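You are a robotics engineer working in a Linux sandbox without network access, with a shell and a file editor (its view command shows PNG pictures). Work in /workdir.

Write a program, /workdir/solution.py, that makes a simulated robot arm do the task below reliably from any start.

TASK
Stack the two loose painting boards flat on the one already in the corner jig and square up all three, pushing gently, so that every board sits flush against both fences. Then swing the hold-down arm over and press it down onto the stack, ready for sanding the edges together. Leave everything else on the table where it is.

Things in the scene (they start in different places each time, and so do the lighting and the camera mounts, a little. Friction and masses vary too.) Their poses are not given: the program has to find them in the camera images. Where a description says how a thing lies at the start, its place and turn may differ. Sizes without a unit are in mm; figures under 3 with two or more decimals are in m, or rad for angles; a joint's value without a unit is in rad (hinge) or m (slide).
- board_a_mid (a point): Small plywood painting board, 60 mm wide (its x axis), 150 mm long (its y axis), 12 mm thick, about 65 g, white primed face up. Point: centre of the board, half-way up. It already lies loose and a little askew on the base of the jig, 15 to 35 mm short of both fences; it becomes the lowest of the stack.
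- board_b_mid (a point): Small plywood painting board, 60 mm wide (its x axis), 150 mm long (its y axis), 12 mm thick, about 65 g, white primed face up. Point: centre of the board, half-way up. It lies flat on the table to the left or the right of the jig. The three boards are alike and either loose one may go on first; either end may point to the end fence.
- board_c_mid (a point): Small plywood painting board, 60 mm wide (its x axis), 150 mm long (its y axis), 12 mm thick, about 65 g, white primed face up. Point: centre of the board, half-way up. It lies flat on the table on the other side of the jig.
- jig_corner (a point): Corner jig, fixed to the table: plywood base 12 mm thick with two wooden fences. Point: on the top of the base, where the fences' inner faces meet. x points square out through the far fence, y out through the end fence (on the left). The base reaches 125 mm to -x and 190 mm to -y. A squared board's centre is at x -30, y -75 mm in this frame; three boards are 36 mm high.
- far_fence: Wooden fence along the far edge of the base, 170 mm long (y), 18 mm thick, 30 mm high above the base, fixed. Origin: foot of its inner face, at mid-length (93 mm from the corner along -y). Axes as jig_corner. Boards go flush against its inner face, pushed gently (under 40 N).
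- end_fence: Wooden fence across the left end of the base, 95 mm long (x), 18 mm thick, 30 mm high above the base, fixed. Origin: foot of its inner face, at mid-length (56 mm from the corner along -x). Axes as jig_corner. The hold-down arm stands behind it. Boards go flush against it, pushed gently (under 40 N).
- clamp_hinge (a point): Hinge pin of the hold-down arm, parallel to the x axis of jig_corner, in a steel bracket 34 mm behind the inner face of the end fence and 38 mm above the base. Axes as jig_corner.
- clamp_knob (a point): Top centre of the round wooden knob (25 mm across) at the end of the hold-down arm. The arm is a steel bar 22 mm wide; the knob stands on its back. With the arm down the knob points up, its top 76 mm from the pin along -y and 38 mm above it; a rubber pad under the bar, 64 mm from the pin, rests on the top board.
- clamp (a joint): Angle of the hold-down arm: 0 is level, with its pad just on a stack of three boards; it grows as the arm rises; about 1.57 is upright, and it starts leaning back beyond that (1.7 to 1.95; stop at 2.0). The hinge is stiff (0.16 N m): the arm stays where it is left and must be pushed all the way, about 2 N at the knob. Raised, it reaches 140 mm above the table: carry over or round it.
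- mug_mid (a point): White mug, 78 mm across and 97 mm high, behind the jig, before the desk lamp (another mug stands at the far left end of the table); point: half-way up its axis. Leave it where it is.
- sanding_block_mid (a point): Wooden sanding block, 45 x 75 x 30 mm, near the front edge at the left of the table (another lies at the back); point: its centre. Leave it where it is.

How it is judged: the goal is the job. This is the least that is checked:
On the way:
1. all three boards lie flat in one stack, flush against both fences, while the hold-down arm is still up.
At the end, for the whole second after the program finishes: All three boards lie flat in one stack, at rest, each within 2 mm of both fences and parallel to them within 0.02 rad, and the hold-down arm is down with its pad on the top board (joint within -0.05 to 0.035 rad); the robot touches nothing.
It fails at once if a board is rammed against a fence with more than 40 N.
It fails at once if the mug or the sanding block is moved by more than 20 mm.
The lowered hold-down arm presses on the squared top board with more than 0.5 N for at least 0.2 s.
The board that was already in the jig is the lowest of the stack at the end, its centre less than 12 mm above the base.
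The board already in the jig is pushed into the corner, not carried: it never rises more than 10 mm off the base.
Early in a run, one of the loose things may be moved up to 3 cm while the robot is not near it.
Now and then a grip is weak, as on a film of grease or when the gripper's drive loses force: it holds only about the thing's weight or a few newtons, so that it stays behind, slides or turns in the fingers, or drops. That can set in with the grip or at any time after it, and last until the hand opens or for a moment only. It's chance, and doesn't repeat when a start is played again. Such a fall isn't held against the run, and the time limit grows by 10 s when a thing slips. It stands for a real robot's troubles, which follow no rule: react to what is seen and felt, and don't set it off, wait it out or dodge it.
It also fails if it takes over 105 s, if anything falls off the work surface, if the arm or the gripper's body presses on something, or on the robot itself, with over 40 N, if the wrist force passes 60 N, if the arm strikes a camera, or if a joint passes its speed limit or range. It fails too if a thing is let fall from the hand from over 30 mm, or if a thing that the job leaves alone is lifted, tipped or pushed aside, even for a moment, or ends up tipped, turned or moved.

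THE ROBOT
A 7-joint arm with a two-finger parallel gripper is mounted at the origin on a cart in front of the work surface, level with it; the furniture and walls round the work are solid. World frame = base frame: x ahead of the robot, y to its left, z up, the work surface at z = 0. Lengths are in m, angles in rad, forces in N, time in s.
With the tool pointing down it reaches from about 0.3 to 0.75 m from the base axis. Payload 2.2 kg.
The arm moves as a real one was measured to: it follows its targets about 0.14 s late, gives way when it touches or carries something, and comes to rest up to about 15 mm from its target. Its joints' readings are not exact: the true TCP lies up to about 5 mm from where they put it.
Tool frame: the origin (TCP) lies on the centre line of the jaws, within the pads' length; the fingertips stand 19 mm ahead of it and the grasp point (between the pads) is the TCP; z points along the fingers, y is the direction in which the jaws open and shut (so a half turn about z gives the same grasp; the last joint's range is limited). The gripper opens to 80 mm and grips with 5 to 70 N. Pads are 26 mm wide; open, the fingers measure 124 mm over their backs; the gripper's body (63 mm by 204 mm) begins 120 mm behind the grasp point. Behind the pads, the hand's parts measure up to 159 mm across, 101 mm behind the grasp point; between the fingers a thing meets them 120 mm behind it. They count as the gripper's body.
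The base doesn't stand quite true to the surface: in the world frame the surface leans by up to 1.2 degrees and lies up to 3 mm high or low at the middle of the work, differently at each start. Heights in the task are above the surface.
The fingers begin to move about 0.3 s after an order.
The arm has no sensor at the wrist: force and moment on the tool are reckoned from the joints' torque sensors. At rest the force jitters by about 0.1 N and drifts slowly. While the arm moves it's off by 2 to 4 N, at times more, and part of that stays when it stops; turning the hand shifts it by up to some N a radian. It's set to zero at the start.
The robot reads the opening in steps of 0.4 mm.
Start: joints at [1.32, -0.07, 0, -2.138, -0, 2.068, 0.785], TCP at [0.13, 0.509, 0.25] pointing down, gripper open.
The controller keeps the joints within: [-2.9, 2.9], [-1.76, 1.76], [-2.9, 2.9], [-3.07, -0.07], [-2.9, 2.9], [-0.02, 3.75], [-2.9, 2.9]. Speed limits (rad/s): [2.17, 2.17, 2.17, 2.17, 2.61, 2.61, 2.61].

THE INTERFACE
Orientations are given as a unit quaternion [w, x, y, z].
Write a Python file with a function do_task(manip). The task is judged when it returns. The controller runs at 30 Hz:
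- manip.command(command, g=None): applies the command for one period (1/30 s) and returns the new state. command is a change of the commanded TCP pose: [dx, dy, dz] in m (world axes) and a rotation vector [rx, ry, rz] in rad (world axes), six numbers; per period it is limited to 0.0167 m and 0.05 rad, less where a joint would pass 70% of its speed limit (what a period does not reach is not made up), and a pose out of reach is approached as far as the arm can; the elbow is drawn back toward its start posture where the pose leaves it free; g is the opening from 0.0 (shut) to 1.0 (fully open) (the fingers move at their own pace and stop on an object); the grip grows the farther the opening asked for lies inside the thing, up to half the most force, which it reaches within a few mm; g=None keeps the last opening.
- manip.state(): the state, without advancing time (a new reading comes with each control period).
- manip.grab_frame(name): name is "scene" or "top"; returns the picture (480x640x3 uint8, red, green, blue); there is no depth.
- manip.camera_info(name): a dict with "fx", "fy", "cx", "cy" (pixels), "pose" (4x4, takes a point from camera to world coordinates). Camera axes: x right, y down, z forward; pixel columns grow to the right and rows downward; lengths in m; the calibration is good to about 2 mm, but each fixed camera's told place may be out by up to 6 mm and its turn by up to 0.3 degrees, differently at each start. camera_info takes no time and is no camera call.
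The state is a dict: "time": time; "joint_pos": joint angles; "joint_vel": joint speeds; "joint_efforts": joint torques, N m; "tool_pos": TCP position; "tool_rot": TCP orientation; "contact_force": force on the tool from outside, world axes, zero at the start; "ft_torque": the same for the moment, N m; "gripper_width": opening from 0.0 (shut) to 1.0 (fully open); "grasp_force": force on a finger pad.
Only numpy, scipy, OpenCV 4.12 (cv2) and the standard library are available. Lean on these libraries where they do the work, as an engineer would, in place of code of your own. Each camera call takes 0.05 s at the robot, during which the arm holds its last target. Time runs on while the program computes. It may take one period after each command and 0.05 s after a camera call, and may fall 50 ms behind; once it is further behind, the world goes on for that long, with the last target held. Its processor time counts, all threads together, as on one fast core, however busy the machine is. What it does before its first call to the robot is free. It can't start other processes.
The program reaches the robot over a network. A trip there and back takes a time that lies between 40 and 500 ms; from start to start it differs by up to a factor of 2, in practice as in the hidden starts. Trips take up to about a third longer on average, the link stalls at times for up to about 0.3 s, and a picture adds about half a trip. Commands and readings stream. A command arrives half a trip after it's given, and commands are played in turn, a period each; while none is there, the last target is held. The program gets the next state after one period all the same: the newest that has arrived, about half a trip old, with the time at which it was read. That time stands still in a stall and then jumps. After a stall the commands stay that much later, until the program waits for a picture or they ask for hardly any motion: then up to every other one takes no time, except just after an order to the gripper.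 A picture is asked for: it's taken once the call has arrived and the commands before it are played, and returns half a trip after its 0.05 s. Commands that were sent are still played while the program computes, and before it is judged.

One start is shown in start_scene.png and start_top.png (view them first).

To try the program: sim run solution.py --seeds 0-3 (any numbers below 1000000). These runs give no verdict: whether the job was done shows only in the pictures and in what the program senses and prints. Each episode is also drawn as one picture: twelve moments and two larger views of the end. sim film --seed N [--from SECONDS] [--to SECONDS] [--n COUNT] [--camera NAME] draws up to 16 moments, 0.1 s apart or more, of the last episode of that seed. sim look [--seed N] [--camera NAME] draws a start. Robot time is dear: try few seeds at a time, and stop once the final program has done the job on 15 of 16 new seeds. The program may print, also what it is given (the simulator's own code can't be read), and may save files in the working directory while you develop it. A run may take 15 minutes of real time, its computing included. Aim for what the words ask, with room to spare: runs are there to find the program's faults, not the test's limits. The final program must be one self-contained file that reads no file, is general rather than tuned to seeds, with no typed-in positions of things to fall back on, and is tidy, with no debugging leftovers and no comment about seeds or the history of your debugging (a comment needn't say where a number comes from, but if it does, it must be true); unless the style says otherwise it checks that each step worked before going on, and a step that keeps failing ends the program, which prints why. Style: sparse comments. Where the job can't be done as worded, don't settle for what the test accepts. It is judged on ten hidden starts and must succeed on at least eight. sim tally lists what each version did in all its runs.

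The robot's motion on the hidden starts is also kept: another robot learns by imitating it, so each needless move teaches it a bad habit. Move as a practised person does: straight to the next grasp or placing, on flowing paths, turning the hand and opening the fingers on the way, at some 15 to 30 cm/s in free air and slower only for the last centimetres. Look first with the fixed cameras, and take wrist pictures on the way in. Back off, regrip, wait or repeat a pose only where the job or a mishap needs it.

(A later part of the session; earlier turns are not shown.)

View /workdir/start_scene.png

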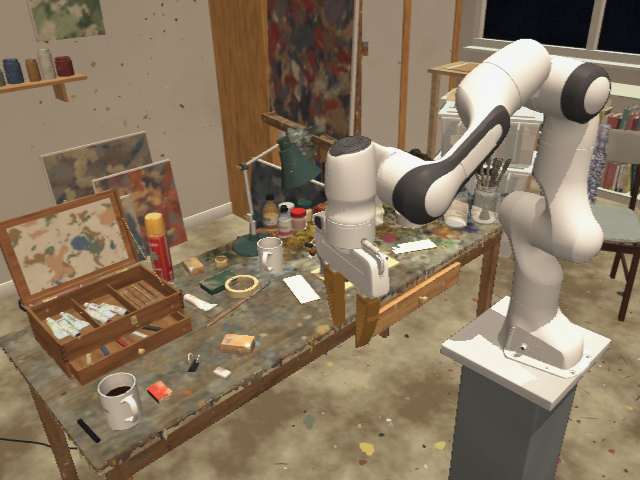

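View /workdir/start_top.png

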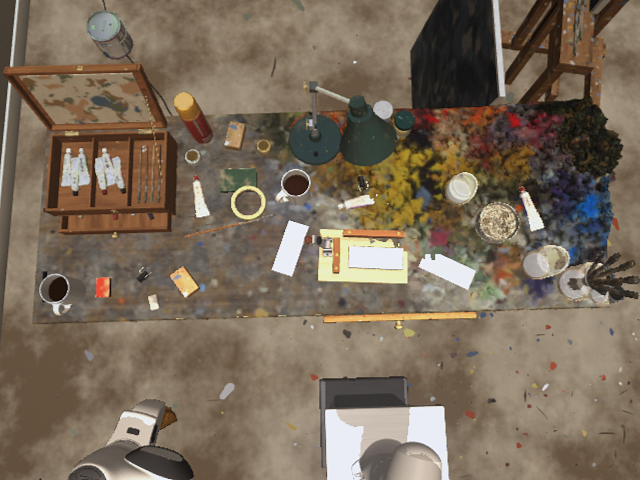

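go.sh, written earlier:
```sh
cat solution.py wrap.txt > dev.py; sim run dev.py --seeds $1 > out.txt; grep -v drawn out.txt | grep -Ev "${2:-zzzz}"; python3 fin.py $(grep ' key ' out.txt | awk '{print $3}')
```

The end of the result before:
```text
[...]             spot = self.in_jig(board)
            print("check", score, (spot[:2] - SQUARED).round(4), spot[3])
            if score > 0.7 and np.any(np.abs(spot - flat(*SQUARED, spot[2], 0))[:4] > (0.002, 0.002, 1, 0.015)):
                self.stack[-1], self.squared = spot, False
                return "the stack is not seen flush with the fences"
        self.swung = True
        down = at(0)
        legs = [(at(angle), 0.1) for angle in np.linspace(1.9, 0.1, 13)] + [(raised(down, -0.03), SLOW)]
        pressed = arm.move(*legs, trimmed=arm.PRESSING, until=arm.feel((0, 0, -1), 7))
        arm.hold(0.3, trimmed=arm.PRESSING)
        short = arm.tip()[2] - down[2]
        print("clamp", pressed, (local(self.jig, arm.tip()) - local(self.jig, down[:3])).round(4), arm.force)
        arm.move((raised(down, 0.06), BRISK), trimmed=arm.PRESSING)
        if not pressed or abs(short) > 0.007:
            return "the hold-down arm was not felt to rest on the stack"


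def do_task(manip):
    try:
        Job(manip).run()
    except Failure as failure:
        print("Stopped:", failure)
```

```bash
cd /workdir && cat -n solution.py | sed -n 1,430p
```

```bash
cd /workdir && cat -n solution.py | sed -n 431,900p
```

```bash
cd /workdir && cat wrap.txt; echo ------; cat wrap_drop.txt; echo -----; cat go.sh; sim tally | tail -30
```

```text
     1	"""Stack three painting boards in a corner jig, square them up and clamp them.
     2	
     3	Points are (x, y, height above the table) in m unless called world points.
     4	A pose is (x, y, height, yaw, pitch, roll); a board's is that of its top face.
     5	"""
     6	from collections import Counter, deque
     7	
     8	import cv2
     9	import numpy as np
    10	from scipy.ndimage import gaussian_filter1d, map_coordinates
    11	from scipy.optimize import least_squares, minimize
    12	from scipy.spatial.transform import Rotation
    13	
    14	cv2.setNumThreads(1)
    15	
    16	WIDTH, LENGTH, THICK = 0.060, 0.150, 0.012
    17	BASE, FENCE = 0.012, 0.030
    18	FENCES = [(0.0, 0.018, -0.178, -0.008), (-0.1035, -0.0085, 0.0, 0.018)]
    19	HINGE = np.array([-0.030, 0.034, 0.038])
    20	KNOB_ALONG, KNOB_OUT, KNOB_RADIUS = 0.076, 0.038, 0.0125
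    21	SQUARED = np.array([-WIDTH / 2, -LENGTH / 2])
    22	
    23	STROKE, PAD, TIP = 0.080, 0.026, 0.019
    24	SEEN_TIP = TIP - 0.0025  # the thin end of a finger fades in a picture
    25	# Height above the fingertip and the finger's thickness there.
    26	WEDGE = np.array([[0.0, 0.002], [0.019, 0.012], [0.038, 0.022], [0.080, 0.037], [0.139, 0.040]])
    27	BODY = (0.102, 0.032)
    28	REACH = (0.38, 0.68, -0.42, 0.54)
    29	
    30	# The arm: links (a, d, alpha), and a fitted model of the springs that pull it after its target.
    31	LINKS = [(0, 0.333, 0), (0, 0, -np.pi / 2), (0, 0.316, np.pi / 2), (0.0825, 0, np.pi / 2),
    32	         (-0.0825, 0.384, -np.pi / 2), (0, 0, np.pi / 2), (0.088, 0, np.pi / 2)]
    33	JOINT_SPRING = np.diag([40, 30, 50, 25, 35, 25, 10])
    34	WRIST_SPRING, WRIST_BACK = np.diag([550] * 3 + [18] * 3), 0.186
    35	JOINT_DAMPING = np.array([4.5, 5.5, 2.0, 3.5, 0.6, 0.0, 0.3])
    36	JOINT_FRICTION = np.array([0.75, 1.6, 1.0, 0.95, 0.62, 0.33, 0.35])
    37	
    38	RATE = 30
    39	FAST, BRISK, STEADY, SLOW = 0.27, 0.13, 0.06, 0.032
    40	TURN_RATE = 1.25
    41	HOVER = 0.045
    42	EMPTY = WIDTH - 0.009  # an opening that no held board leaves
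    43	BLEND = 0.085
    44	TRIES = 4
    45	ALL_YAWS = np.arange(0, np.pi, 0.09)
    46	
    47	
    48	class Failure(Exception):
    49	    pass
    50	
    51	
    52	def wrap(angle, period=2 * np.pi):
    53	    return (angle + period / 2) % period - period / 2
    54	
    55	
    56	def turn(pose):
    57	    return Rotation.from_euler("ZYX", pose[3:]).as_matrix()
    58	
    59	
    60	def place(pose, points):
    61	    return np.asarray(points) @ turn(pose).T + pose[:3]
    62	
    63	
    64	def local(pose, points):
    65	    return (np.asarray(points) - pose[:3]) @ turn(pose)
    66	
    67	
    68	def flat(x, y, height, yaw):
    69	    return np.array([x, y, height, yaw, 0.0, 0.0])
    70	
    71	
    72	def tool_rotation(state):
    73	    return Rotation.from_quat(np.roll(state["tool_rot"], -1))
    74	
    75	
    76	def outline(*rectangles, height=0.0):
    77	    """Points along the edges of (x0, x1, y0, y1) rectangles, and their outward normals."""
    78	    points, normals = [], []
    79	    for x0, x1, y0, y1 in rectangles:
    80	        for y in np.linspace(y0 + 0.003, y1 - 0.003, round((y1 - y0) / 0.004)):
    81	            points += [(x0, y, height), (x1, y, height)]
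    82	            normals += [(-1, 0, 0), (1, 0, 0)]
    83	        for x in np.linspace(x0 + 0.003, x1 - 0.003, round((x1 - x0) / 0.004)):
    84	            points += [(x, y0, height), (x, y1, height)]
    85	            normals += [(0, -1, 0), (0, 1, 0)]
    86	    return np.array(points), np.array(normals, float)
    87	
    88	
    89	BOARD_EDGES = outline((-WIDTH / 2, WIDTH / 2, -LENGTH / 2, LENGTH / 2))
    90	FENCE_EDGES = outline(*FENCES)
    91	# Seen from the robot's side, a fence's outline runs along its near foot and its far top edge.
    92	FENCE_EDGES[0][:, 2] = FENCE / 2 * (1 + FENCE_EDGES[1][:, 0])
    93	
    94	
    95	class Calibration:
    96	    """Both cameras' mounting errors and the table's plane, as seen from the robot's own readings."""
    97	
    98	    SPREAD = np.array(([0.003] * 3 + [0.0022] * 3) * 2 + [0.0028, 0.009, 0.009])
    99	    CAMERAS = ("top", "scene")
   100	
   101	    def __init__(self, manip):
   102	        self.info = {name: manip.camera_info(name) for name in self.CAMERAS}
   103	        self.pairs, self.hands, self.touches = [], [], []
   104	        self._set(np.zeros(len(self.SPREAD)))
   105	
   106	    def _set(self, scaled):
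   107	        self.scaled = scaled
   108	        error = scaled * self.SPREAD
   109	        self.plane = error[12:]
   110	        self.mount = {}
   111	        for name, e in zip(self.CAMERAS, error[:12].reshape(2, 6)):
   112	            c = self.info[name]
   113	            pose = np.asarray(c["pose"])
   114	            lens = np.array([[c["fx"], 0, c["cx"]], [0, c["fy"], c["cy"]], [0, 0, 1]])
   115	            self.mount[name] = lens @ (cv2.Rodrigues(e[3:])[0] @ pose[:3, :3]).T, pose[:3, 3] + e[:3]
   116	
   117	    def table_z(self, points):
   118	        return self.plane[0] + (points[..., :2] - (np.mean(REACH[:2]), 0.0)) @ self.plane[1:]
   119	
   120	    def to_world(self, points):
   121	        world = np.array(points, float)
   122	        world[..., 2] += self.table_z(world)
   123	        return world
   124	
   125	    def to_table(self, world):
   126	        return world - (0, 0, self.table_z(world))
   127	
   128	    def project_world(self, name, world):
   129	        matrix, centre = self.mount[name]
   130	        image = (world - centre) @ matrix.T
   131	        return image[..., :2] / image[..., 2:]
   132	
   133	    def project(self, name, points):
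   134	        return self.project_world(name, self.to_world(points))
   135	
   136	    def back_project(self, name, pixel, height):
   137	        matrix, centre = self.mount[name]
   138	        near = self.to_table(centre)
   139	        ray = self.to_table(centre + np.linalg.solve(matrix, [*pixel, 1.0])) - near
   140	        return near + ray * (height - near[2]) / ray[2]
   141	
   142	    def _residuals(self, scaled):
   143	        self._set(scaled)
   144	        parts = [scaled]
   145	        for top, scene, height in self.pairs:
   146	            parts.append((self.project("scene", self.back_project("top", top, height)) - scene) / 0.5)
   147	        for world, pixel, spread in self.hands:
   148	            parts.append((self.project_world("scene", world) - pixel) / spread)
   149	        for world in self.touches:
   150	            parts.append([self.to_table(world)[2] / 0.001])
   151	        return np.concatenate(parts)
   152	
   153	    def update(self):
   154	        self._set(least_squares(self._residuals, self.scaled, loss="soft_l1", f_scale=2.0, max_nfev=6).x)
   155	
   156	
   157	class Picture:
   158	    def __init__(self, calibration, name, rgb):
   159	        self.calibration, self.name = calibration, name
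   160	        # Logarithms keep the contrast of an edge the same in light and in shadow.
   161	        self.log = np.log(rgb.astype(np.float32) + 12)
   162	        red, green, blue = cv2.split(self.log)
   163	        self.white = (blue + 4 * (blue - np.maximum(red, green))) / 0.75
   164	        self.orange = (red - green) / 0.2
   165	
   166	    def sample(self, feature, points):
   167	        pixels = self.calibration.project(self.name, points)
   168	        return map_coordinates(getattr(self, feature), pixels.T[::-1], order=1, mode="nearest")
   169	
   170	    def score(self, feature, edges, pose, span=0.0025, gain=1.0):
   171	        """How much of the outline shows as an edge, from -1 to 1."""
   172	        points, normals = edges
   173	        both = place(pose, np.vstack([points - span * normals, points + span * normals]))
   174	        inside, outside = self.sample(feature, both).reshape(2, -1)
   175	        return np.tanh(gain * (inside - outside)).mean()
   176	
   177	    def search(self, feature, edges, height, area, yaws, count=1):
   178	        """The best few level poses of an outline with its origin in an (x0, x1, y0, y1) area."""
   179	        cell = 0.004
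   180	        points, normals = edges
   181	        margin = int(np.linalg.norm(points[:, :2], axis=1).max() / cell) + 2
   182	        xs = np.arange(area[0] - margin * cell, area[1] + margin * cell, cell)
   183	        ys = np.arange(area[2] - margin * cell, area[3] + margin * cell, cell)
   184	        grid = np.stack(np.meshgrid(xs, ys, [height + points[:, 2].mean()], indexing="ij"), -1).reshape(-1, 3)
   185	        slope = -2 * np.array(np.gradient(self.sample(feature, grid).reshape(len(xs), len(ys))))
   186	        size = np.hypot(*slope) + 1e-6
   187	        slope *= np.tanh(size) / size
   188	        rows, columns = len(xs) - 2 * margin, len(ys) - 2 * margin
   189	        votes = np.zeros((len(yaws), rows, columns), np.float32)
   190	        directions, kinds = np.unique(normals[:, :2], axis=0, return_inverse=True)
   191	        for layer, yaw in zip(votes, yaws):
   192	            rotation = turn(flat(0, 0, 0, yaw))[:2, :2]
   193	            along = np.tensordot((directions @ rotation.T).astype(np.float32), slope, 1)
   194	            cells = np.round(points[:, :2] @ rotation.T / cell).astype(int) + margin
   195	            for kind, (i, j) in zip(kinds.ravel().tolist(), cells.tolist()):
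   196	                layer += along[kind, i:i + rows, j:j + columns]
   197	        poses = []
   198	        for _ in range(count):
   199	            k, i, j = np.unravel_index(votes.argmax(), votes.shape)
   200	            poses.append(flat(xs[i + margin], ys[j + margin], height, yaws[k]))
   201	            votes[:, max(i - 13, 0):i + 14, max(j - 13, 0):j + 14] = -np.inf
   202	        return poses
   203	
   204	    def find(self, feature, edges, guess, shift, twist):
   205	        """The level pose of an outline near a guess, and its score."""
   206	        area = np.repeat(guess[:2], 2) + shift * np.array([-1, 1, -1, 1])
   207	        yaws = guess[3] + np.linspace(-twist, twist, 2 * round(twist / 0.06) + 1)
   208	        return refine([self], feature, edges, self.search(feature, edges, guess[2], area, yaws)[0])
   209	
   210	    def find_board(self, guess, shift=0.04, twist=0.3):
   211	        return self.find("white", BOARD_EDGES, guess, shift, twist)
   212	
   213	    def fingertips(self, state):
   214	        """The point between the fingertips in the world and in the picture, or None if unclear."""
   215	        rotation, half = tool_rotation(state), state["gripper_width"] * STROKE / 2
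   216	        world = state["tool_pos"] + rotation.apply([0, 0, SEEN_TIP])
   217	        pixel = self.calibration.project_world(self.name, world)
   218	        zoom, radius, slack = 3, 48, 8
   219	        origin = np.round(pixel).astype(int) - radius
   220	
   221	        def silhouette(length):
   222	            mask = np.zeros((2 * radius * zoom,) * 2, np.uint8)
   223	            for side in (-1, 1):
   224	                corners = [(x, side * (half + back * np.interp(up, *WEDGE.T)), -up)
   225	                           for x in (-PAD / 2, PAD / 2) for back in (0, 1) for up in np.linspace(0, length, 5)]
   226	                pixels = self.calibration.project_world(self.name, world + rotation.apply(corners))
   227	                hull = cv2.convexHull(np.round(((pixels - origin + 0.5) * zoom - 0.5) * 16).astype(np.int32))
   228	                cv2.fillConvexPoly(mask, hull, 1, shift=4)
   229	            return mask.astype(np.float32)
   230	
   231	        side = 2 * (radius + slack)
   232	        patch = cv2.getRectSubPix(self.log, (side, side), tuple(origin + radius - 0.5))
   233	        patch = cv2.resize(patch, None, fx=zoom, fy=zoom)
   234	        tint = np.dstack([3 * (patch[..., 0] - patch[..., 1]), 2 * (patch[..., 1] - patch[..., 2]), patch[..., 1]])
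   235	        body, lower = silhouette(0.100), silhouette(0.050)
   236	        inner = slice(slack * zoom, -slack * zoom)
   237	        colour = np.median(tint[inner, inner][cv2.erode(body, np.ones((13, 13))) > 0], axis=0)
   238	        likeness = np.exp(-np.sum((tint - colour) ** 2, axis=2) / 0.25)
   239	        template = (body - cv2.GaussianBlur(body, (0, 0), zoom)) * cv2.dilate(lower, np.ones((19, 19)))
   240	        match = cv2.matchTemplate(likeness, template, cv2.TM_CCORR) / template[template > 0].sum()
   241	        _, best, _, at = cv2.minMaxLoc(match)
   242	        return (world, pixel + np.array(at) / zoom - slack) if best > 0.3 else None
   243	
   244	
   245	def refine(pictures, feature, edges, pose, free=(0, 1, 3)):
   246	    free = list(free)
   247	    steps = np.array([0.002, 0.002, 0.003, 0.025, 0.05, 0.08])[free]
   248	
   249	    def moved(change):
   250	        result = pose.copy()
   251	        result[free] += change * steps
   252	        return result
   253	
   254	    def score(change, *sharpness):
   255	        return np.mean([picture.score(feature, edges, moved(change), *sharpness) for picture in pictures])
   256	
   257	    fit = minimize(lambda change: -score(change, 0.0015, 0.5), np.zeros(len(free)), method="Nelder-Mead",
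   258	                   options=dict(initial_simplex=np.eye(len(free) + 1, len(free), -1), xatol=0.05, fatol=1e-3))
   259	    return moved(fit.x), score(fit.x)
   260	
   261	
   262	def locate(top, scene, guess):
   263	    """A board's full pose from both pictures, starting from a level guess in the top one."""
   264	    guess, _ = refine([top], "white", BOARD_EDGES, guess)
   265	    pixel = top.calibration.project("top", guess[:3])
   266	    starts = [np.r_[top.calibration.back_project("top", pixel, height), guess[3], pitch, roll]
   267	              for height in np.arange(THICK, 0.07, 0.005) for pitch in (-0.4, -0.2, 0, 0.2, 0.4)
   268	              for roll in (-0.3, -0.15, 0, 0.15, 0.3)]
   269	    start = max(starts, key=lambda pose: scene.score("white", BOARD_EDGES, pose))
   270	    return refine([top, scene], "white", BOARD_EDGES, start, free=range(6))
   271	
   272	
   273	def on_clamp(angle, along, out, x=0.0):
   274	    """A point of the hold-down arm in the jig's frame."""
   275	    c, s = np.cos(angle), np.sin(angle)
   276	    return HINGE + (x, out * s - along * c, along * s + out * c)
   277	
   278	
   279	def jig_points():
   280	    """Points on the jig that the hand must clear, with the raised arm at any of its angles."""
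   281	    points = [outline(*FENCES, height=FENCE)[0][::3], outline((-0.125, 0.022, -0.190, 0.062))[0][::3],
   282	              outline((-0.050, -0.010, 0.024, 0.046), height=0.048)[0][::3]]
   283	    for angle in (1.7, 1.82, 1.95):
   284	        for side in (-1, 1):
   285	            points.append([on_clamp(angle, along, out, 0.011 * side) for along, out in
   286	                           [(0.03, 0.004), (0.05, 0.004), (0.064, -0.012), (0.07, 0.004), (0.088, 0.004), (0.088, -0.004)]])
   287	        points.append([on_clamp(angle, KNOB_ALONG + up * KNOB_RADIUS, KNOB_OUT - KNOB_RADIUS * (1 - out), KNOB_RADIUS * x)
   288	                       for x, up, out in [(-1, 0, 0), (1, 0, 0), (-0.7, 0, 0.7), (0.7, 0, 0.7), (0, 0, 1), (0, 1, 0), (0, 0.7, 0.7)]])
   289	    return np.vstack(points)
   290	
   291	
   292	JIG_POINTS = jig_points()
   293	
   294	
   295	def clearance(obstacles, poses, opening, held=None):
   296	    """For each fingertip pose, the gap between the obstacles and the hand with the board it may hold."""
   297	    x, y, up = np.moveaxis(obstacles - poses[:, None, :3], -1, 0)
   298	    c, s = np.cos(poses[:, 3:4]), np.sin(poses[:, 3:4])
   299	    across, along = np.abs(c * x + s * y), c * y - s * x
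   300	    length = WEDGE[-1, 0]
   301	    solids = [(across - opening / 2 - np.interp(up, *WEDGE.T), np.abs(along) - PAD / 2, np.maximum(-up, up - length)),
   302	              (across - BODY[0], np.abs(along) - BODY[1], length - up)]
   303	    if held is not None:
   304	        solids.append((across - WIDTH / 2, np.abs(along + held) - LENGTH / 2, np.maximum(-up, up - THICK)))
   305	    return np.linalg.norm(np.maximum(solids, 0), axis=1).min(axis=(0, 2))
   306	
   307	
   308	def trajectory(start, legs, blend=BLEND):
   309	    """One pose per period through (pose, speed) legs, with the corners rounded."""
   310	    knots, times = [start], [0.0]
   311	    for pose, speed in legs:
   312	        change = pose - knots[-1]
   313	        times.append(times[-1] + max(np.linalg.norm(change[:3]) / speed, np.linalg.norm(change[3:]) / TURN_RATE, 1e-3))
   314	        knots.append(pose)
   315	    clock = np.arange(-2 * blend, times[-1] + 2 * blend + 1 / RATE, 1 / RATE)
   316	    path = np.column_stack([np.interp(clock, times, column) for column in np.transpose(knots)])
   317	    return gaussian_filter1d(path, blend * RATE, axis=0, mode="nearest", truncate=2.0)
   318	
   319	
   320	def raised(pose, height):
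   321	    return pose + (0, 0, height, 0, 0, 0)
   322	
   323	
   324	def backed(pose, distance):
   325	    return np.r_[place(pose, (0, 0, distance)), pose[3:]]
   326	
   327	
   328	def jacobians(joints, points):
   329	    frame, frames = np.eye(4), []
   330	    for (a, d, alpha), angle in zip(LINKS, joints):
   331	        ca, sa, c, s = np.cos(alpha), np.sin(alpha), np.cos(angle), np.sin(angle)
   332	        frame = frame @ [[c, -s, 0, a], [s * ca, c * ca, -sa, -d * sa], [s * sa, c * sa, ca, d * ca], [0, 0, 0, 1]]
   333	        frames.append(frame[:3])
   334	    axes, origins = np.array(frames)[:, :, 2], np.array(frames)[:, :, 3]
   335	    return [np.hstack([np.cross(axes, point - origins), axes]).T for point in points]
   336	
   337	
   338	class Arm:
   339	    """Moves the point between the fingertips; yaw is the direction in which the jaws open.
   340	
   341	    `trimmed` says along which of x, y, z and the three turns a lasting error is worked off.
   342	    """
   343	
   344	    FREE, SLIDING, PRESSING = np.ones(6), np.eye(6)[2], np.zeros(6)
   345	
   346	    def __init__(self, manip, calibration):
   347	        self.manip, self.calibration = manip, calibration
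   348	        self.state = manip.state()
   349	        rotation = tool_rotation(self.state)
   350	        self.sent = np.array(self.state["tool_pos"]), rotation
   351	        jaw = rotation.apply([0, 1, 0])
   352	        self.target = flat(*self.tip_world(), np.arctan2(jaw[1], jaw[0]))
   353	        self.recent = deque([self.target], maxlen=15)
   354	        self.trim, self.lead = np.zeros(6), np.zeros(6)
   355	        self.opening = STROKE
   356	
   357	    @property
   358	    def pose(self):
   359	        return np.r_[self.calibration.to_table(self.target[:3]), self.target[3:]]
   360	
   361	    @property
   362	    def width(self):
   363	        return self.state["gripper_width"] * STROKE
   364	
   365	    @property
   366	    def force(self):
   367	        return np.array(self.state["contact_force"])
   368	
   369	    def tip_world(self):
   370	        return self.state["tool_pos"] + tool_rotation(self.state).apply([0, 0, TIP])
   371	
   372	    def tip(self):
   373	        return self.calibration.to_table(self.tip_world())
   374	
   375	    def _rotation(self, pose):
   376	        slope = self.calibration.plane[1:]
   377	        lean = Rotation.from_rotvec([slope[1], -slope[0], 0])
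   378	        return lean * Rotation.from_matrix(turn(pose) @ [[0, 1, 0], [1, 0, 0], [0, 0, -1]])
   379	
   380	    def _trailing(self, velocity):
   381	        """How far friction and damping will hold the fingertips back at this velocity."""
   382	        wrist = self.state["tool_pos"] - tool_rotation(self.state).apply([0, 0, WRIST_BACK])
   383	        at_tip, at_wrist = jacobians(self.state["joint_pos"], [self.tip_world(), wrist])
   384	        speeds = np.linalg.pinv(at_tip) @ velocity
   385	        torques = JOINT_DAMPING * speeds + JOINT_FRICTION * np.tanh(speeds / 0.015)
   386	        return at_tip @ np.linalg.solve(JOINT_SPRING + at_wrist.T @ WRIST_SPRING @ at_wrist, torques)
   387	
   388	    def _step(self, target, trimmed):
   389	        change = (target - self.target) * RATE
   390	        self.target = target
   391	        self.recent.append(target)
   392	        wanted = self._rotation(target)
   393	        self.lead += 0.4 * (self._trailing(np.r_[change[:3], 0, 0, change[3]]) - self.lead)
   394	        offset = self.trim + self.lead
   395	        rotation = Rotation.from_rotvec(offset[3:]) * wanted
   396	        position = target[:3] + offset[:3] - rotation.apply([0, 0, TIP])
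   397	        command = np.r_[position - self.sent[0], (rotation * self.sent[1].inv()).as_rotvec()]
   398	        command /= max(1, np.linalg.norm(command[:3]) / 0.014, np.linalg.norm(command[3:]) / 0.048)
   399	        self.sent = self.sent[0] + command[:3], Rotation.from_rotvec(command[3:]) * self.sent[1]
   400	        before = self.state["time"]
   401	        self.state = self.manip.command(command, self.opening / STROKE)
   402	        if self.state["time"] > before:
   403	            self._trim(wanted, trimmed)
   404	
   405	    def _trim(self, wanted, trimmed):
   406	        """Integrates the error that no recent target explains, the more the slower the motion."""
   407	        error = np.r_[self.target[:3] - self.tip_world(), (wanted * tool_rotation(self.state).inv()).as_rotvec()]
   408	        lag = self.target - np.array(self.recent)
   409	        lag[:, 3:] = lag[:, 3:4] * (0, 0, 1)
   410	        error -= np.clip(error, lag.min(axis=0), lag.max(axis=0))
   411	        gain = 0.08 / (1 + np.sum((lag[0, :4] / (0.035, 0.035, 0.035, 0.2)) ** 2))
   412	        limit = np.repeat([0.015, 0.05], 3)
   413	        self.trim = np.clip(self.trim + gain * trimmed * np.clip(error, -limit / 2, limit / 2), -limit, limit)
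   414	
   415	    def follow(self, path, until=None, trimmed=FREE, opening=None):
   416	        """Returns whether `until` ended the motion. A new opening is ordered once under way."""
   417	        for count, pose in enumerate(path):
   418	            if opening is not None and count == min(12, len(path) - 1):
   419	                self.opening = opening
   420	            self._step(np.r_[self.calibration.to_world(pose[:3]), pose[3:]], trimmed)
   421	            if until and until():
   422	                return True
   423	        return False
   424	
   425	    def move(self, *legs, blend=BLEND, **options):
   426	        return self.follow(trajectory(self.pose, legs, blend), **options)
   427	
   428	    def hold(self, seconds, **options):
   429	        return self.follow([self.pose] * round(seconds * RATE), **options)
   430
```

```text
   431	    def feel(self, direction, threshold, armed=lambda: True, free=None):
   432	        """A test for a force against the direction, measured from the readings before it is armed."""
   433	        readings = deque([self.force if free is None else free], maxlen=8)
   434	
   435	        def felt():
   436	            if not armed():
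   437	                readings.append(self.force)
   438	                return False
   439	            return (np.mean(readings, axis=0) - self.force) @ direction > threshold
   440	
   441	        return felt
   442	
   443	    def blocked(self, direction, free, near):
   444	        """A test for having been stopped against the direction: lightly when near(), else firmly."""
   445	        places = deque(maxlen=5)
   446	
   447	        def stopped():
   448	            places.append(self.tip_world() @ direction)
   449	            force = (free - self.force) @ direction
   450	            still = len(places) == places.maxlen and np.ptp(places) < 0.0012
   451	            return force > 15 or force > 6.5 and still and near()
   452	
   453	        return stopped
   454	
   455	    def look(self, name):
   456	        rgb = self.manip.grab_frame(name)
   457	        self.state = self.manip.state()
   458	        return Picture(self.calibration, name, rgb)
   459	
   460	
   461	class Job:
   462	    """Each step returns None, or a few words on what went wrong."""
   463	
   464	    def __init__(self, manip):
   465	        self.calibration = Calibration(manip)
   466	        self.arm = Arm(manip, self.calibration)
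   467	        self.jig = None
   468	        self.loose = []
   469	        self.stack = []  # poses in the jig's frame, lowest first
   470	        self.mislaid = False
   471	        self.squared = False
   472	        self.felt = np.zeros(3)  # where the corner was felt, in the jig's frame
   473	        self.swung = False
   474	
   475	    def run(self):
   476	        self.survey()
   477	        troubles = Counter()
   478	        while True:
   479	            if self.mislaid:
   480	                step = self.find_mislaid
   481	            elif self.loose:
   482	                step = self.transfer
   483	            else:
   484	                step = self.lower_clamp if self.squared else self.square_up
   485	            trouble = step()
   486	            if trouble:
   487	                print(trouble)
   488	                troubles[trouble] += 1
   489	                if troubles[trouble] >= TRIES:
   490	                    raise Failure(f"{trouble}, {TRIES} times")
   491	            elif step == self.lower_clamp:
   492	                return
   493	
   494	    def from_jig(self, pose):
   495	        return np.r_[place(self.jig, pose[:3]), pose[3] + self.jig[3], pose[4:]]
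   496	
   497	    def in_jig(self, pose):
   498	        return flat(*local(self.jig, pose[:3]), wrap(pose[3] - self.jig[3], np.pi))
   499	
   500	    def survey(self):
   501	        top, scene = self.arm.look("top"), self.arm.look("scene")
   502	        guess = top.search("orange", FENCE_EDGES, BASE, REACH, np.arange(-0.48, 0.5, 0.06))[0]
   503	        self.jig, score = refine([top], "orange", FENCE_EDGES, guess)
   504	        if score < 0.55:
   505	            raise Failure("the jig was not found")
   506	        first, score = top.find_board(self.from_jig(flat(*(SQUARED - 0.025), THICK, 0)))
   507	        if score < 0.5:
   508	            raise Failure("the board in the jig was not found")
   509	        self.stack = [self.in_jig(first)]
   510	        found = [refine([top], "white", BOARD_EDGES, guess)
   511	                 for guess in top.search("white", BOARD_EDGES, THICK, REACH, ALL_YAWS, 4)]
   512	        for side in (1, -1):
   513	            beside = [(pose, score) for pose, score in found if side * (pose[1] - first[1]) > 0.1]
   514	            board, score = max(beside, key=lambda item: item[1], default=(None, 0))
   515	            print("found", board.round(3), score, [round(float(s), 2) for _, s in beside])
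   516	            if score < 0.5:
   517	                raise Failure("a loose board was not found")
   518	            self.loose.append(board)
   519	            self.pair_up(scene, board, within=0.04)
   520	        self.recalibrate(scene, spread=1.5)
   521	
   522	    def pair_up(self, scene, board, within):
   523	        """Ties the cameras together by a board found from the top, if the scene camera sees it there."""
   524	        seen, score = scene.find_board(board, 0.028, 0.0)
   525	        if score > 0.65 and np.linalg.norm((seen - board)[:2]) < within:
   526	            project = self.calibration.project
   527	            self.calibration.pairs.append((project("top", board[:3]), project("scene", seen[:3]), board[2]))
   528	
   529	    def recalibrate(self, scene=None, spread=0.5):
   530	        """Takes in the fingertips, if a picture shows them, and moves the known poses along."""
   531	        calibration, poses = self.calibration, [self.jig] + self.loose
   532	        sighting = scene and scene.fingertips(self.arm.state)
   533	        if sighting:
   534	            calibration.hands.append((*sighting, spread))
   535	        pixels = [calibration.project("top", pose[:3]) for pose in poses]
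   536	        calibration.update()
   537	        for pose, pixel in zip(poses, pixels):
   538	            pose[:2] = calibration.back_project("top", pixel, pose[2])[:2]
   539	
   540	    def confirm_stack(self, scene):
   541	        """Checks that the board laid last lies where it was put."""
   542	        board, score = scene.find_board(self.from_jig(self.stack[-1]), 0.012, 0.12)
   543	        print("stack", self.stack[-1].round(4), self.in_jig(board).round(4), score)
   544	        if score < 0.5:
   545	            self.stack.pop()
   546	            self.mislaid = True
   547	            return None
   548	        return self.in_jig(board)
   549	
   550	    def route(self, goal, held=None, lift=0.02, approach=0.02):
   551	        """Legs of the shortest of a family of arches that clears the jig, ending above the goal."""
   552	        arm, obstacles = self.arm, place(self.jig, JIG_POINTS)
   553	        start = arm.pose
   554	        first, last = raised(start, lift), raised(goal, approach)
   555	        opening = STROKE if held is None else WIDTH
   556	        ends = clearance(obstacles, np.array([start, goal]), opening, held)
   557	        lowest = 0.072 if np.linalg.norm((goal - start)[:2]) > 0.08 else 0.0
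   558	        arches = []
   559	        for height in (lowest, 0.11, 0.145, 0.17):
   560	            for leave in (0.4, 0.2, 0.0, -0.1):
   561	                for arrive in (0.75, 0.9, 1.0):
   562	                    arch = [first + share * (last - first) for share in (leave, arrive)]
   563	                    arch[0][3:] = first[3:] + max(leave, 0) * (last - first)[3:]
   564	                    arches.append([first] + [raised(pose, max(height - pose[2], 0)) for pose in arch] + [last])
   565	        arches.sort(key=lambda arch: np.linalg.norm(np.diff(arch, axis=0)[:, :3], axis=1).sum())
   566	        best = -np.inf, None
   567	        for arch in arches:
   568	            legs = list(zip(arch, (BRISK, FAST, FAST, FAST)))
   569	            path = trajectory(start, legs + [(goal, BRISK)])[::3]
   570	            away = np.linalg.norm(path[:, None, :3] - [start[:3], goal[:3]], axis=2)
   571	            needed = np.minimum(0.016, (0.7 * ends + 0.15 * away).min(axis=1))
   572	            spare = (clearance(obstacles, path, opening, held) - needed).min()
   573	            if spare > best[0]:
   574	                best = spare, legs
   575	            if spare >= 0:
   576	                break
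   577	        return best[1]
   578	
   579	    def plan_grasp(self, board, near_yaw):
   580	        """The fingertip pose across a board, as near its middle as the jig allows, and that offset."""
   581	        yaw = near_yaw + wrap(board[3] - near_yaw, np.pi)
   582	        if yaw > np.arctan2(board[1], board[0]) + 1.8:  # the last joint's range
   583	            yaw -= np.pi
   584	        frame = np.r_[board[:3], yaw, board[4:] * np.cos(yaw - board[3])]
   585	        offsets = np.arange(-11, 12) * 0.005
   586	        poses = np.array([np.r_[place(frame, (0, offset, -THICK)), frame[3:]] for offset in offsets])
   587	        gaps = clearance(place(self.jig, JIG_POINTS), poses, STROKE)
   588	        choice = np.argmax(np.minimum(gaps, 0.012) - 0.06 * np.abs(offsets))
   589	        return poses[choice], offsets[choice]
   590	
   591	    def transfer(self):
   592	        """Takes the next loose board to the stack."""
   593	        arm = self.arm
   594	        on_table = self.loose[0][2] == THICK
   595	        grasp, _ = self.plan_grasp(self.loose[0], self.jig[3])
   596	        hover = backed(grasp, HOVER)
   597	        arm.move(*self.route(hover, lift=0.03 if arm.pose[2] < HOVER else 0.0, approach=0.012),
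   598	                 (hover, STEADY), opening=STROKE)
   599	        scene = arm.look("scene")
   600	        if len(self.calibration.pairs) < 2 and not self.calibration.touches:
   601	            self.pair_up(scene, self.loose[0], within=0.012)
   602	        self.recalibrate(scene)
   603	        if on_table:
   604	            board, score = scene.find_board(self.loose[0], 0.045)
   605	            print("hover", (board - self.loose[0]).round(4), score)
   606	            if score > 0.6 or score > max(0.35, refine([scene], "white", BOARD_EDGES, self.loose[0])[1] + 0.15):
   607	                self.loose[0] = board
   608	        if len(self.stack) > 1 and len(self.loose) + len(self.stack) == 3 and on_table:
   609	            if self.confirm_stack(scene) is None:
   610	                return "a board does not lie on the stack"
   611	        grasp, offset = self.plan_grasp(self.loose[0], hover[3])
   612	        sink = self.grip(grasp, on_table)
   613	        if sink is None:
   614	            arm.opening = STROKE
   615	            arm.hold(1.0, until=lambda: arm.width > WIDTH, trimmed=arm.PRESSING)
   616	            self.lose_board()
   617	            return "the board was not gripped"
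   618	        return self.lay_down(offset, sink)
   619	
   620	    def grip(self, grasp, on_table):
   621	        """Feels for the table, then closes. Returns how far the board reaches below the fingertips."""
   622	        arm = self.arm
   623	        level = backed(grasp, 0.003)
   624	        bottom = backed(grasp, -0.025) if on_table else level
   625	        landed = arm.feel((0, 0, -1), 3.5, armed=lambda: arm.tip()[2] < grasp[2] + 0.024)
   626	        touched = arm.move((backed(grasp, 0.032), BRISK), (backed(grasp, 0.008), STEADY), (bottom, SLOW), until=landed)
   627	        floor = arm.tip_world()
   628	        print("touch", touched, (arm.tip() - grasp[:3]).round(4))
   629	        if touched:
   630	            level[2] = arm.tip()[2] + 0.002
   631	        arm.opening = 0.0
   632	        arm.move((level, BRISK), blend=0.04, trimmed=arm.PRESSING)
   633	        if len(self.stack) == 1 and on_table:
   634	            board, score = arm.look("top").find_board(self.from_jig(self.stack[0]))
   635	            print("first", self.stack[0].round(4), self.in_jig(board).round(4), score)
   636	            if score > 0.6:
   637	                self.stack[0] = self.in_jig(board)
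   638	        arm.hold(1.2, until=lambda: arm.width < WIDTH - 0.001, trimmed=arm.PRESSING)
   639	        arm.hold(0.1, trimmed=arm.PRESSING)
   640	        print("grip", round(arm.width, 4), arm.state["grasp_force"], (arm.tip_world() - floor).round(4))
   641	        if not EMPTY < arm.width < WIDTH + 0.004:
   642	            return None
   643	        if not (touched and on_table):
   644	            return max(arm.tip()[2] - grasp[2], 0.0)
   645	        self.calibration.touches.append(floor)
   646	        self.recalibrate()
   647	        return max(arm.tip()[2], 0.0)
   648	
   649	    def lay_down(self, offset, sink):
   650	        """Lays the held board on the stack, leaving room for a finger at the far fence."""
   651	        arm = self.arm
   652	        spot = raised(self.stack[-1], THICK)
   653	        spot[0] = min(spot[0], SQUARED[0] - 0.023 + offset * np.sin(spot[3]))
   654	        spot[1] = min(spot[1], SQUARED[1] - 0.014)
   655	        board, origin = self.from_jig(spot), arm.tip()
   656	        goal = np.r_[place(board, (0, offset, sink - THICK)), board[3:]]
   657	        legs = self.route(goal, held=offset) + [(raised(goal, 0.008), STEADY), (raised(goal, -0.003), SLOW)]
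   658	        if arm.move(*legs, until=lambda: arm.width < EMPTY):
   659	            arm.opening = STROKE
   660	            if np.linalg.norm((arm.tip() - origin)[:2]) > 0.04 or self.loose[0][2] != THICK:
   661	                self.lose_board()
   662	            return "the board slipped out of the fingers"
   663	        print("down", (arm.tip() - goal[:3]).round(4), round(arm.width, 4), arm.state["grasp_force"])
   664	        arm.opening = WIDTH + 0.011
   665	        self.stack.append(spot)
   666	        self.loose.pop(0)
   667	        arm.hold(0.1, trimmed=arm.PRESSING)
   668	        if self.loose:
   669	            board, score = arm.look("scene").find_board(self.loose[0], 0.045)
   670	            print("next", (board - self.loose[0]).round(4), score)
   671	            if score > 0.65:
   672	                self.loose[0] = board
   673	        arm.hold(1.5, until=lambda: arm.width > WIDTH + 0.001, trimmed=arm.PRESSING)
   674	        print("laid", (arm.tip() - goal[:3]).round(4), arm.force.round(1), offset, round(sink, 4))
   675	
   676	    def lose_board(self):
   677	        self.loose.pop(0)
   678	        self.mislaid = True
   679	
   680	    def find_mislaid(self):
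   681	        """Draws the hand out of view and finds a board that has gone astray, however it is tilted."""
   682	        arm = self.arm
   683	        heading = np.arctan2(arm.pose[1], arm.pose[0])
   684	        lookout = flat(0.33 * np.cos(heading), 0.33 * np.sin(heading), 0.22, heading - 1.2)
   685	        arm.move(*self.route(lookout, lift=0.03, approach=0.0), opening=STROKE)
   686	        top, scene = arm.look("top"), arm.look("scene")
   687	        known = [self.from_jig(pose) for pose in self.stack] + self.loose
   688	        board, best = None, 0.5
   689	        for guess in top.search("white", BOARD_EDGES, 2 * THICK, REACH + np.array([-1, 1, -1, 1]) * 0.04, ALL_YAWS, 4):
   690	            pose, score = locate(top, scene, guess)
   691	            print("candidate", pose.round(3), score)
   692	            if score > best and all(np.linalg.norm(pose[:3] - other[:3]) > 0.008 or other is not known[len(self.stack) - 1]
   693	                                    for other in known) \
   694	                    and all(np.linalg.norm(pose[:2] - other[:2]) > 0.04 for other in self.loose):
   695	                board, best = pose, score
   696	        if board is None:
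   697	            return "a board cannot be found"
   698	        self.mislaid = False
   699	        level = np.abs(board[4:]).max() < 0.08
   700	        spot, above = self.in_jig(board), raised(self.stack[-1], THICK)
   701	        if level and np.all(np.abs(spot - above)[:4] < (0.018, 0.025, 0.006, 0.25)):
   702	            self.stack.append(flat(*spot[:2], above[2], spot[3]))
   703	        elif level and board[2] < THICK + 0.005:
   704	            self.loose.insert(0, flat(*board[:2], THICK, board[3]))
   705	        else:
   706	            self.loose.insert(0, board)
   707	
   708	    def square_up(self):
   709	        """Pushes the stack's side to the far fence with both open fingers, then swings one
   710	        finger round its free end and slides it to the end fence, guided by the other."""
   711	        arm = self.arm
   712	        swung = np.arcsin(WIDTH / 2 / STROKE)
   713	        home = np.array([-WIDTH, STROKE * np.cos(swung) - LENGTH])
   714	
   715	        def guide_offset(swing):
   716	            return place(flat(0, 0, 0, swing), (PAD / 2, STROKE / 2, 0))[:2]
   717	
   718	        def at(x, y, swing=0.0, height=0.005):
   719	            """The guiding finger's front edge this far from home. The tips lead, as the wrist gives way."""
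   720	            return self.from_jig(np.r_[home + (x, y) - guide_offset(swing), height, swing - np.pi / 2, 0.0, 0.027])
   721	
   722	        def reached(swing):
   723	            return local(self.jig, arm.tip())[:2] + guide_offset(swing) - home
   724	
   725	        def extent(boards):
   726	            gaps = np.array([pose[:2] - SQUARED for pose in boards])
   727	            side = min(gap - 0.055 * abs(pose[3]) for gap, pose in zip(gaps[:, 0], boards))
   728	            return side - 0.011, gaps[:, 1].mean() + STROKE / 2, gaps[:, 1].min() - 0.013
   729	
   730	        side, middle, end = extent(self.stack)
   731	        hover = at(side, middle, height=3 * THICK + 0.018)
   732	        arm.move(*self.route(hover, lift=max(hover[2] - arm.pose[2], 0.0), approach=0.0), opening=STROKE)
   733	        scene = arm.look("scene")
   734	        self.recalibrate(scene)
   735	        seen = self.confirm_stack(scene)
   736	        if seen is None:
   737	            return "a board does not lie on the stack"
   738	        side, middle, end = extent(self.stack + [seen])
   739	        if arm.move((at(side, middle, height=0.018), BRISK), (at(side, middle), STEADY), until=arm.feel((0, 0, -1), 6)):
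   740	            self.stack[0][:2] -= 0.012
   741	            return "a finger came down on the stack"
   742	
   743	        x_axis, y_axis, _ = turn(self.jig).T
   744	        free = arm.force
   745	        tell = lambda n, w: print(n, reached(w).round(4), round(arm.tip()[2] - BASE, 4), ((free - arm.force) @ turn(self.jig)).round(1),
   746	                               np.degrees((tool_rotation(arm.state) * arm._rotation(flat(*arm.target[:4])).inv()).as_rotvec() @ turn(self.jig)).round(2))
   747	        tell("start", 0)
   748	        arm.move((at(0.0, middle), STEADY), (at(0.045, middle), SLOW),
   749	                 blend=0.05, trimmed=arm.PRESSING, until=arm.blocked(x_axis, free, lambda: reached(0.0)[0] > -0.007))
   750	        tell("x", 0)
   751	        x = reached(0.0)[0]
   752	        arm.move((at(x - 0.009, middle), BRISK), (at(x - 0.009, end - 0.005), BRISK), (at(x - 0.004, end, swung), BRISK),
   753	                 (at(x - 0.002, end + 0.015, swung), STEADY), (at(x - 0.001, 0.0, swung), STEADY), (at(x - 0.001, 0.045, swung), SLOW),
   754	                 blend=0.06, trimmed=arm.SLIDING, until=arm.blocked(y_axis, free, lambda: reached(swung)[1] > -0.008))
   755	        tell("y", swung)
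   756	        y = reached(swung)[1]
   757	        arm.move((at(x + 0.015, y + 0.006, swung), 1.5 * SLOW), blend=0.05, trimmed=arm.PRESSING)
   758	        arm.hold(0.2, trimmed=arm.PRESSING)
   759	        tell("both", swung)
   760	        corner, pressure = reached(swung), (free - arm.force) @ x_axis
   761	        arm.move((at(*(corner - 0.013), swung), BRISK), blend=0.04, trimmed=arm.PRESSING)
   762	        self.stack = [flat(*(SQUARED + np.minimum(corner, 0)), THICK * level, 0) for level in (1, 2, 3)]
   763	        if np.abs(corner).max() > 0.011 or pressure < 2:
   764	            return "the stack was not felt to reach the corner"
   765	        self.felt[:2] = corner
   766	        self.squared = True
   767	
   768	    def lower_clamp(self):
   769	        """Rolls the knob over with the nearly shut fingers, then presses it down."""
   770	        arm = self.arm
   771	
   772	        def at(angle):
   773	            # The fingers' leading corner follows the knob's top: below it at first, beyond it at last.
   774	            lower = np.interp(angle, (0.9, 1.57, 2.1), (0, 0.008, 0.004))
   775	            beyond = np.interp(angle, (0, 0.6), (0.011, 0))
   776	            corner = on_clamp(angle, KNOB_ALONG, KNOB_OUT) + 0.7 * self.felt
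   777	            return self.from_jig(flat(*(corner + (0, PAD / 2 - beyond, -lower)), 0))
   778	
   779	        start = at(2.0) + np.r_[0.014 * turn(self.jig)[:, 1], 0, 0, 0]
   780	        arm.move(*self.route(start, lift=0.04), (start, BRISK), opening=0.012)
   781	        if not self.swung:
   782	            board, score = arm.look("top").find_board(self.from_jig(flat(*SQUARED, 3 * THICK, 0)), 0.02, 0.12)
   783	            spot = self.in_jig(board)
   784	            print("check", score, (spot[:2] - SQUARED).round(4), spot[3])
   785	            if score > 0.7 and np.any(np.abs(spot - flat(*SQUARED, spot[2], 0))[:4] > (0.002, 0.002, 1, 0.015)):
   786	                self.stack[-1], self.squared = spot, False
   787	                return "the stack is not seen flush with the fences"
   788	        self.swung = True
   789	        down = at(0)
   790	        legs = [(at(angle), 0.1) for angle in np.linspace(1.9, 0.1, 13)] + [(raised(down, -0.03), SLOW)]
   791	        pressed = arm.move(*legs, trimmed=arm.PRESSING, until=arm.feel((0, 0, -1), 7))
   792	        arm.hold(0.3, trimmed=arm.PRESSING)
   793	        short = arm.tip()[2] - down[2]
   794	        print("clamp", pressed, (local(self.jig, arm.tip()) - local(self.jig, down[:3])).round(4), arm.force)
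   795	        arm.move((raised(down, 0.06), BRISK), trimmed=arm.PRESSING)
   796	        if not pressed or abs(short) > 0.007:
   797	            return "the hold-down arm was not felt to rest on the stack"
   798	
   799	
   800	def do_task(manip):
   801	    try:
   802	        Job(manip).run()
   803	    except Failure as failure:
   804	        print("Stopped:", failure)
```

```text


import pickle as _pk, os as _os
class _M:
    def __init__(s,m): s.m=m; s.log=[]; s.pics=[]; s.job=None
    def state(s): return s.m.state()
    def camera_info(s,n): return s.m.camera_info(n)
    def grab_frame(s,n):
        f=s.m.grab_frame(n); s.pics.append((n,f,s.m.state())); return f
    def command(s,c,g=None):
        st=s.m.command(c,g); a=s.job.arm; s.log.append((st,a.target.copy(),a.trim+a.lead,g)); return st
def do_task(manip):
    import traceback, builtins
    np.set_printoptions(suppress=True,linewidth=200)
    m=_M(manip); j=m.job=Job(m)
    globals()['print']=lambda *a: builtins.print('%.1f'%j.arm.state['time'],*a)
    try: j.run()
    except Exception: builtins.print(traceback.format_exc())
    print("END",[len(x) for x in (j.calibration.pairs,j.calibration.hands,j.calibration.touches)]); n=len(m.log)
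    a=j.arm; p=a.pose; p[2]=max(p[2],.2); a.move((p,FAST),(flat(.3,.0,.25,-1.2),FAST)); a.hold(.3)
    top=a.look('top'); sc=a.look('scene')
    jig,s1=j.jig,0; b,s2=top.find_board(j.from_jig(flat(*SQUARED,.036,0)))
    print('FINAL',round(s1,2),round(s2,2),((local(jig,b[:3])[:2]-SQUARED)*1e3).round(1),round(wrap(b[3]-jig[3],np.pi),4))
    key='%.4f'%manip.camera_info('top')['pose'][0,3]; print('key',key)
    _os.makedirs('r',exist_ok=True)
    _pk.dump(dict(log=m.log[:n],pics=m.pics,top_i=m.camera_info('top'),scene_i=m.camera_info('scene'),jig=jig,scaled=j.calibration.scaled),open(f'r/{key}.pkl','wb'))
------


import pickle as _pk, os as _os
DROP=True
PLANS={3507:(1,lambda y:y<.13),3482:(1,lambda y:y<.03),3896:(2,lambda y:y>-.26),3405:(2,lambda y:y>-.19)}
class _M:
    def __init__(s,m): s.m=m; s.log=[]; s.pics=[]; s.job=None; s.n=0; s.plan=PLANS[int(m.camera_info('top')['pose'][0,3]*1e4+.5)] if DROP else None
    def state(s): return s.m.state()
    def camera_info(s,n): return s.m.camera_info(n)
    def grab_frame(s,n):
        f=s.m.grab_frame(n); s.pics.append((n,f,s.m.state())); return f
    def command(s,c,g=None):
        a=s.job.arm
        if DROP and g==0 and s.n==0 and len(s.job.stack)==s.plan[0] and a.pose[2]>.05 and s.plan[1](local(s.job.jig,a.pose[:3])[1]): s.n=1; print('HARNESS lets go')
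        if 0<s.n<7: s.n+=1; g=.82
        st=s.m.command(c,g); a=s.job.arm; s.log.append((st,a.target.copy(),a.trim+a.lead,g)); return st
def do_task(manip):
    import traceback, builtins
    np.set_printoptions(suppress=True,linewidth=200)
    m=_M(manip); j=m.job=Job(m)
    globals()['print']=lambda *a: builtins.print('%.1f'%j.arm.state['time'],*a)
    try: j.run()
    except Exception: builtins.print(traceback.format_exc())
    print("END",[len(x) for x in (j.calibration.pairs,j.calibration.hands,j.calibration.touches)]); n=len(m.log)
    a=j.arm; p=a.pose; p[2]=max(p[2],.2); a.move((p,FAST),(flat(.3,.0,.25,-1.2),FAST)); a.hold(.3)
    top=a.look('top'); sc=a.look('scene')
    jig,s1=j.jig,0; b,s2=top.find_board(j.from_jig(flat(*SQUARED,.036,0)))
    print('FINAL',round(s1,2),round(s2,2),((local(jig,b[:3])[:2]-SQUARED)*1e3).round(1),round(wrap(b[3]-jig[3],np.pi),4))
    key='%.4f'%manip.camera_info('top')['pose'][0,3]; print('key',key)
    _os.makedirs('r',exist_ok=True)
    _pk.dump(dict(log=m.log[:n],pics=m.pics,top_i=m.camera_info('top'),scene_i=m.camera_info('scene'),jig=jig,scaled=j.calibration.scaled),open(f'r/{key}.pkl','wb'))
-----
cat solution.py wrap.txt > dev.py; sim run dev.py --seeds $1 > out.txt; grep -v drawn out.txt | grep -Ev "${2:-zzzz}"; python3 fin.py $(grep ' key ' out.txt | awk '{print $3}')
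version 1, probe.py: 12 runs, on seeds 0-11; peak wrist force 0 N, highest fall 0 mm, largest shift of a thing to be left alone 0 mm
version 2, probe2.py: 1 runs, on seeds 3; peak wrist force 30 N, highest fall 0 mm, largest shift of a thing to be left alone 0 mm
version 3, dev.py: 1 runs, on seeds 3; peak wrist force 13 N, highest fall 28 mm, largest shift of a thing to be left alone 0 mm
version 4, dev.py: 3 runs, on seeds 3-5; peak wrist force 19 N, highest fall 0 mm, largest shift of a thing to be left alone 0 mm
version 5, dev.py: 3 runs, on seeds 3-5; peak wrist force 16 N, highest fall 0 mm, largest shift of a thing to be left alone 0 mm
version 6, dev.py: 4 runs, on seeds 4-7; peak wrist force 30 N, highest fall 0 mm, largest shift of a thing to be left alone 0 mm
version 7, dev.py: 4 runs, on seeds 4-7; peak wrist force 19 N, highest fall 0 mm, largest shift of a thing to be left alone 0 mm
version 8, dev.py: 6 runs, on seeds 8-13; peak wrist force 16 N, highest fall 11 mm, largest shift of a thing to be left alone 0 mm
version 9, dev.py: 6 runs, on seeds 21,23-24,26,33,35; peak wrist force 18 N, highest fall 0 mm, largest shift of a thing to be left alone 0 mm
version 10, dev.py: 4 runs, on seeds 23-24,26,33; peak wrist force 35 N, highest fall 104 mm, largest shift of a thing to be left alone 0 mm
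The program as it stands hasn't run.
```

View /workdir/pics/part_0_33.png

```bash
cd /workdir && cat show.py; ls r | tail -40; ls pics | head -50
```

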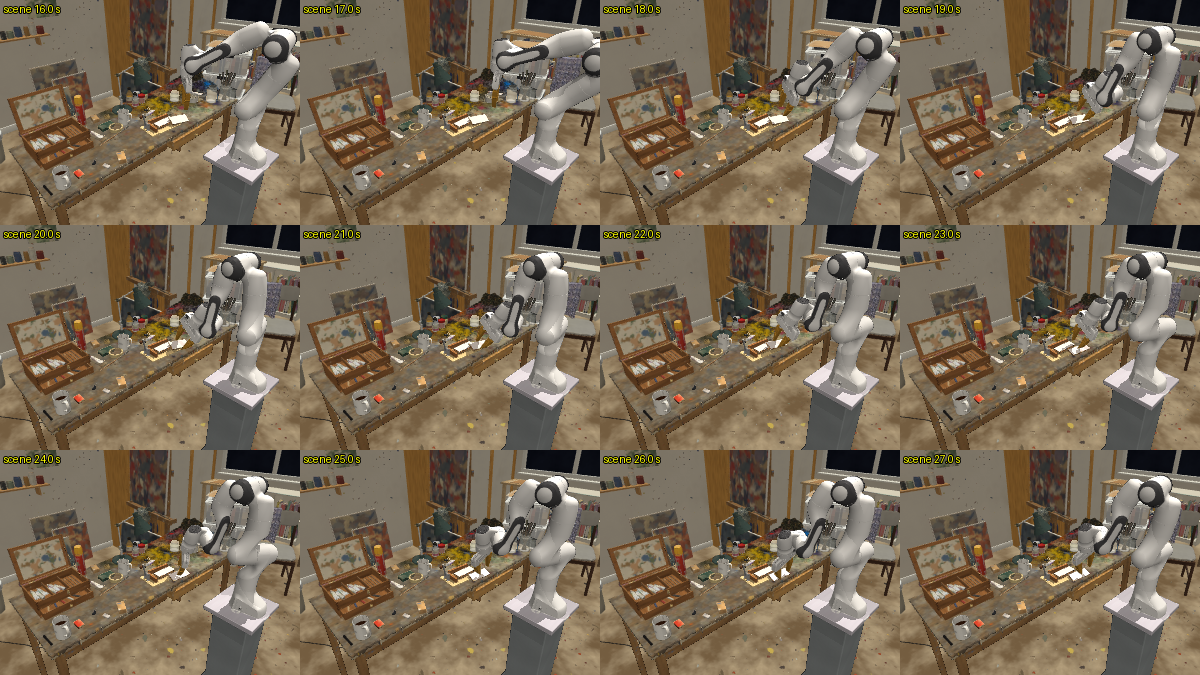

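```text
import sys,pickle
from solution import *
np.set_printoptions(precision=1,suppress=True,linewidth=220)
p=pickle.load(open(f'r/{sys.argv[1]}.pkl','rb'))
class M:
    def camera_info(s,n): return p[n+'_i']
c=Calibration(M()); c._set(p['scaled'])
if len(sys.argv)>2:
    t0,t1,k=map(float,sys.argv[2:5])
    for i,(s,T,tr,g) in enumerate(p['log']):
        if t0<=s['time']<=t1 and i%int(k)==0:
            tip=s['tool_pos']+tool_rotation(s).apply([0,0,TIP]); Rj=turn(p['jig'])
            print('%.2f'%s['time'],'T',(c.to_table(T[:3])-p['jig'][:3])@Rj*1e3,'m',(c.to_table(tip)-p['jig'][:3])@Rj*1e3,'trim',tr[:3]@Rj*1e3,np.degrees(tr[3:]),'F',s['contact_force']@Rj,'w %.1f/%.0f %.1f'%(s['gripper_width']*80,g*80,s['grasp_force']))
L=[]
for n,f,s in p['pics']:
    c=f[190:340,230:480] if n=='scene' else f[175:325,220:470]
    c=cv2.resize(c[...,::-1],None,fx=2,fy=2,interpolation=cv2.INTER_CUBIC); cv2.putText(c,'%.1f'%s['time'],(5,20),0,.7,(0,255,255),2); L.append(c)
while len(L)%4: L.append(L[0]*0)
cv2.imwrite('z.png',np.vstack([np.hstack(L[i:i+4]) for i in range(0,len(L),4)]))
0.3295.pkl
0.3337.pkl
0.3405.pkl
0.3441.pkl
0.3482.pkl
0.3507.pkl
0.3522.pkl
0.3553.pkl
0.3601.pkl
0.3661.pkl
0.3715.pkl
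0.3755.pkl
0.3835.pkl
0.3854.pkl
0.3896.pkl
0.3915.pkl
film_13_3.png
film_14_3.png
film_17_3.png
film_17_4.png
film_17_5.png
film_20_3.png
film_20_4.png
film_20_5.png
film_24_4.png
film_24_5.png
film_24_6.png
film_24_7.png
film_28_4.png
film_28_5.png
film_28_6.png
film_28_7.png
film_34_10.png
film_34_11.png
film_34_12.png
film_34_13.png
film_34_8.png
film_34_9.png
film_40_21.png
film_40_23.png
film_40_24.png
film_40_26.png
film_40_33.png
film_40_35.png
film_44_23.png
film_44_24.png
film_44_26.png
film_44_33.png
look_1.png
look_10.png
look_11.png
look_12.png
look_13.png
look_14.png
look_15.png
look_16.png
look_17.png
look_18.png
look_19.png
look_2.png
look_20.png
look_21.png
look_22.png
look_23.png
look_24.png
look_25.png
```

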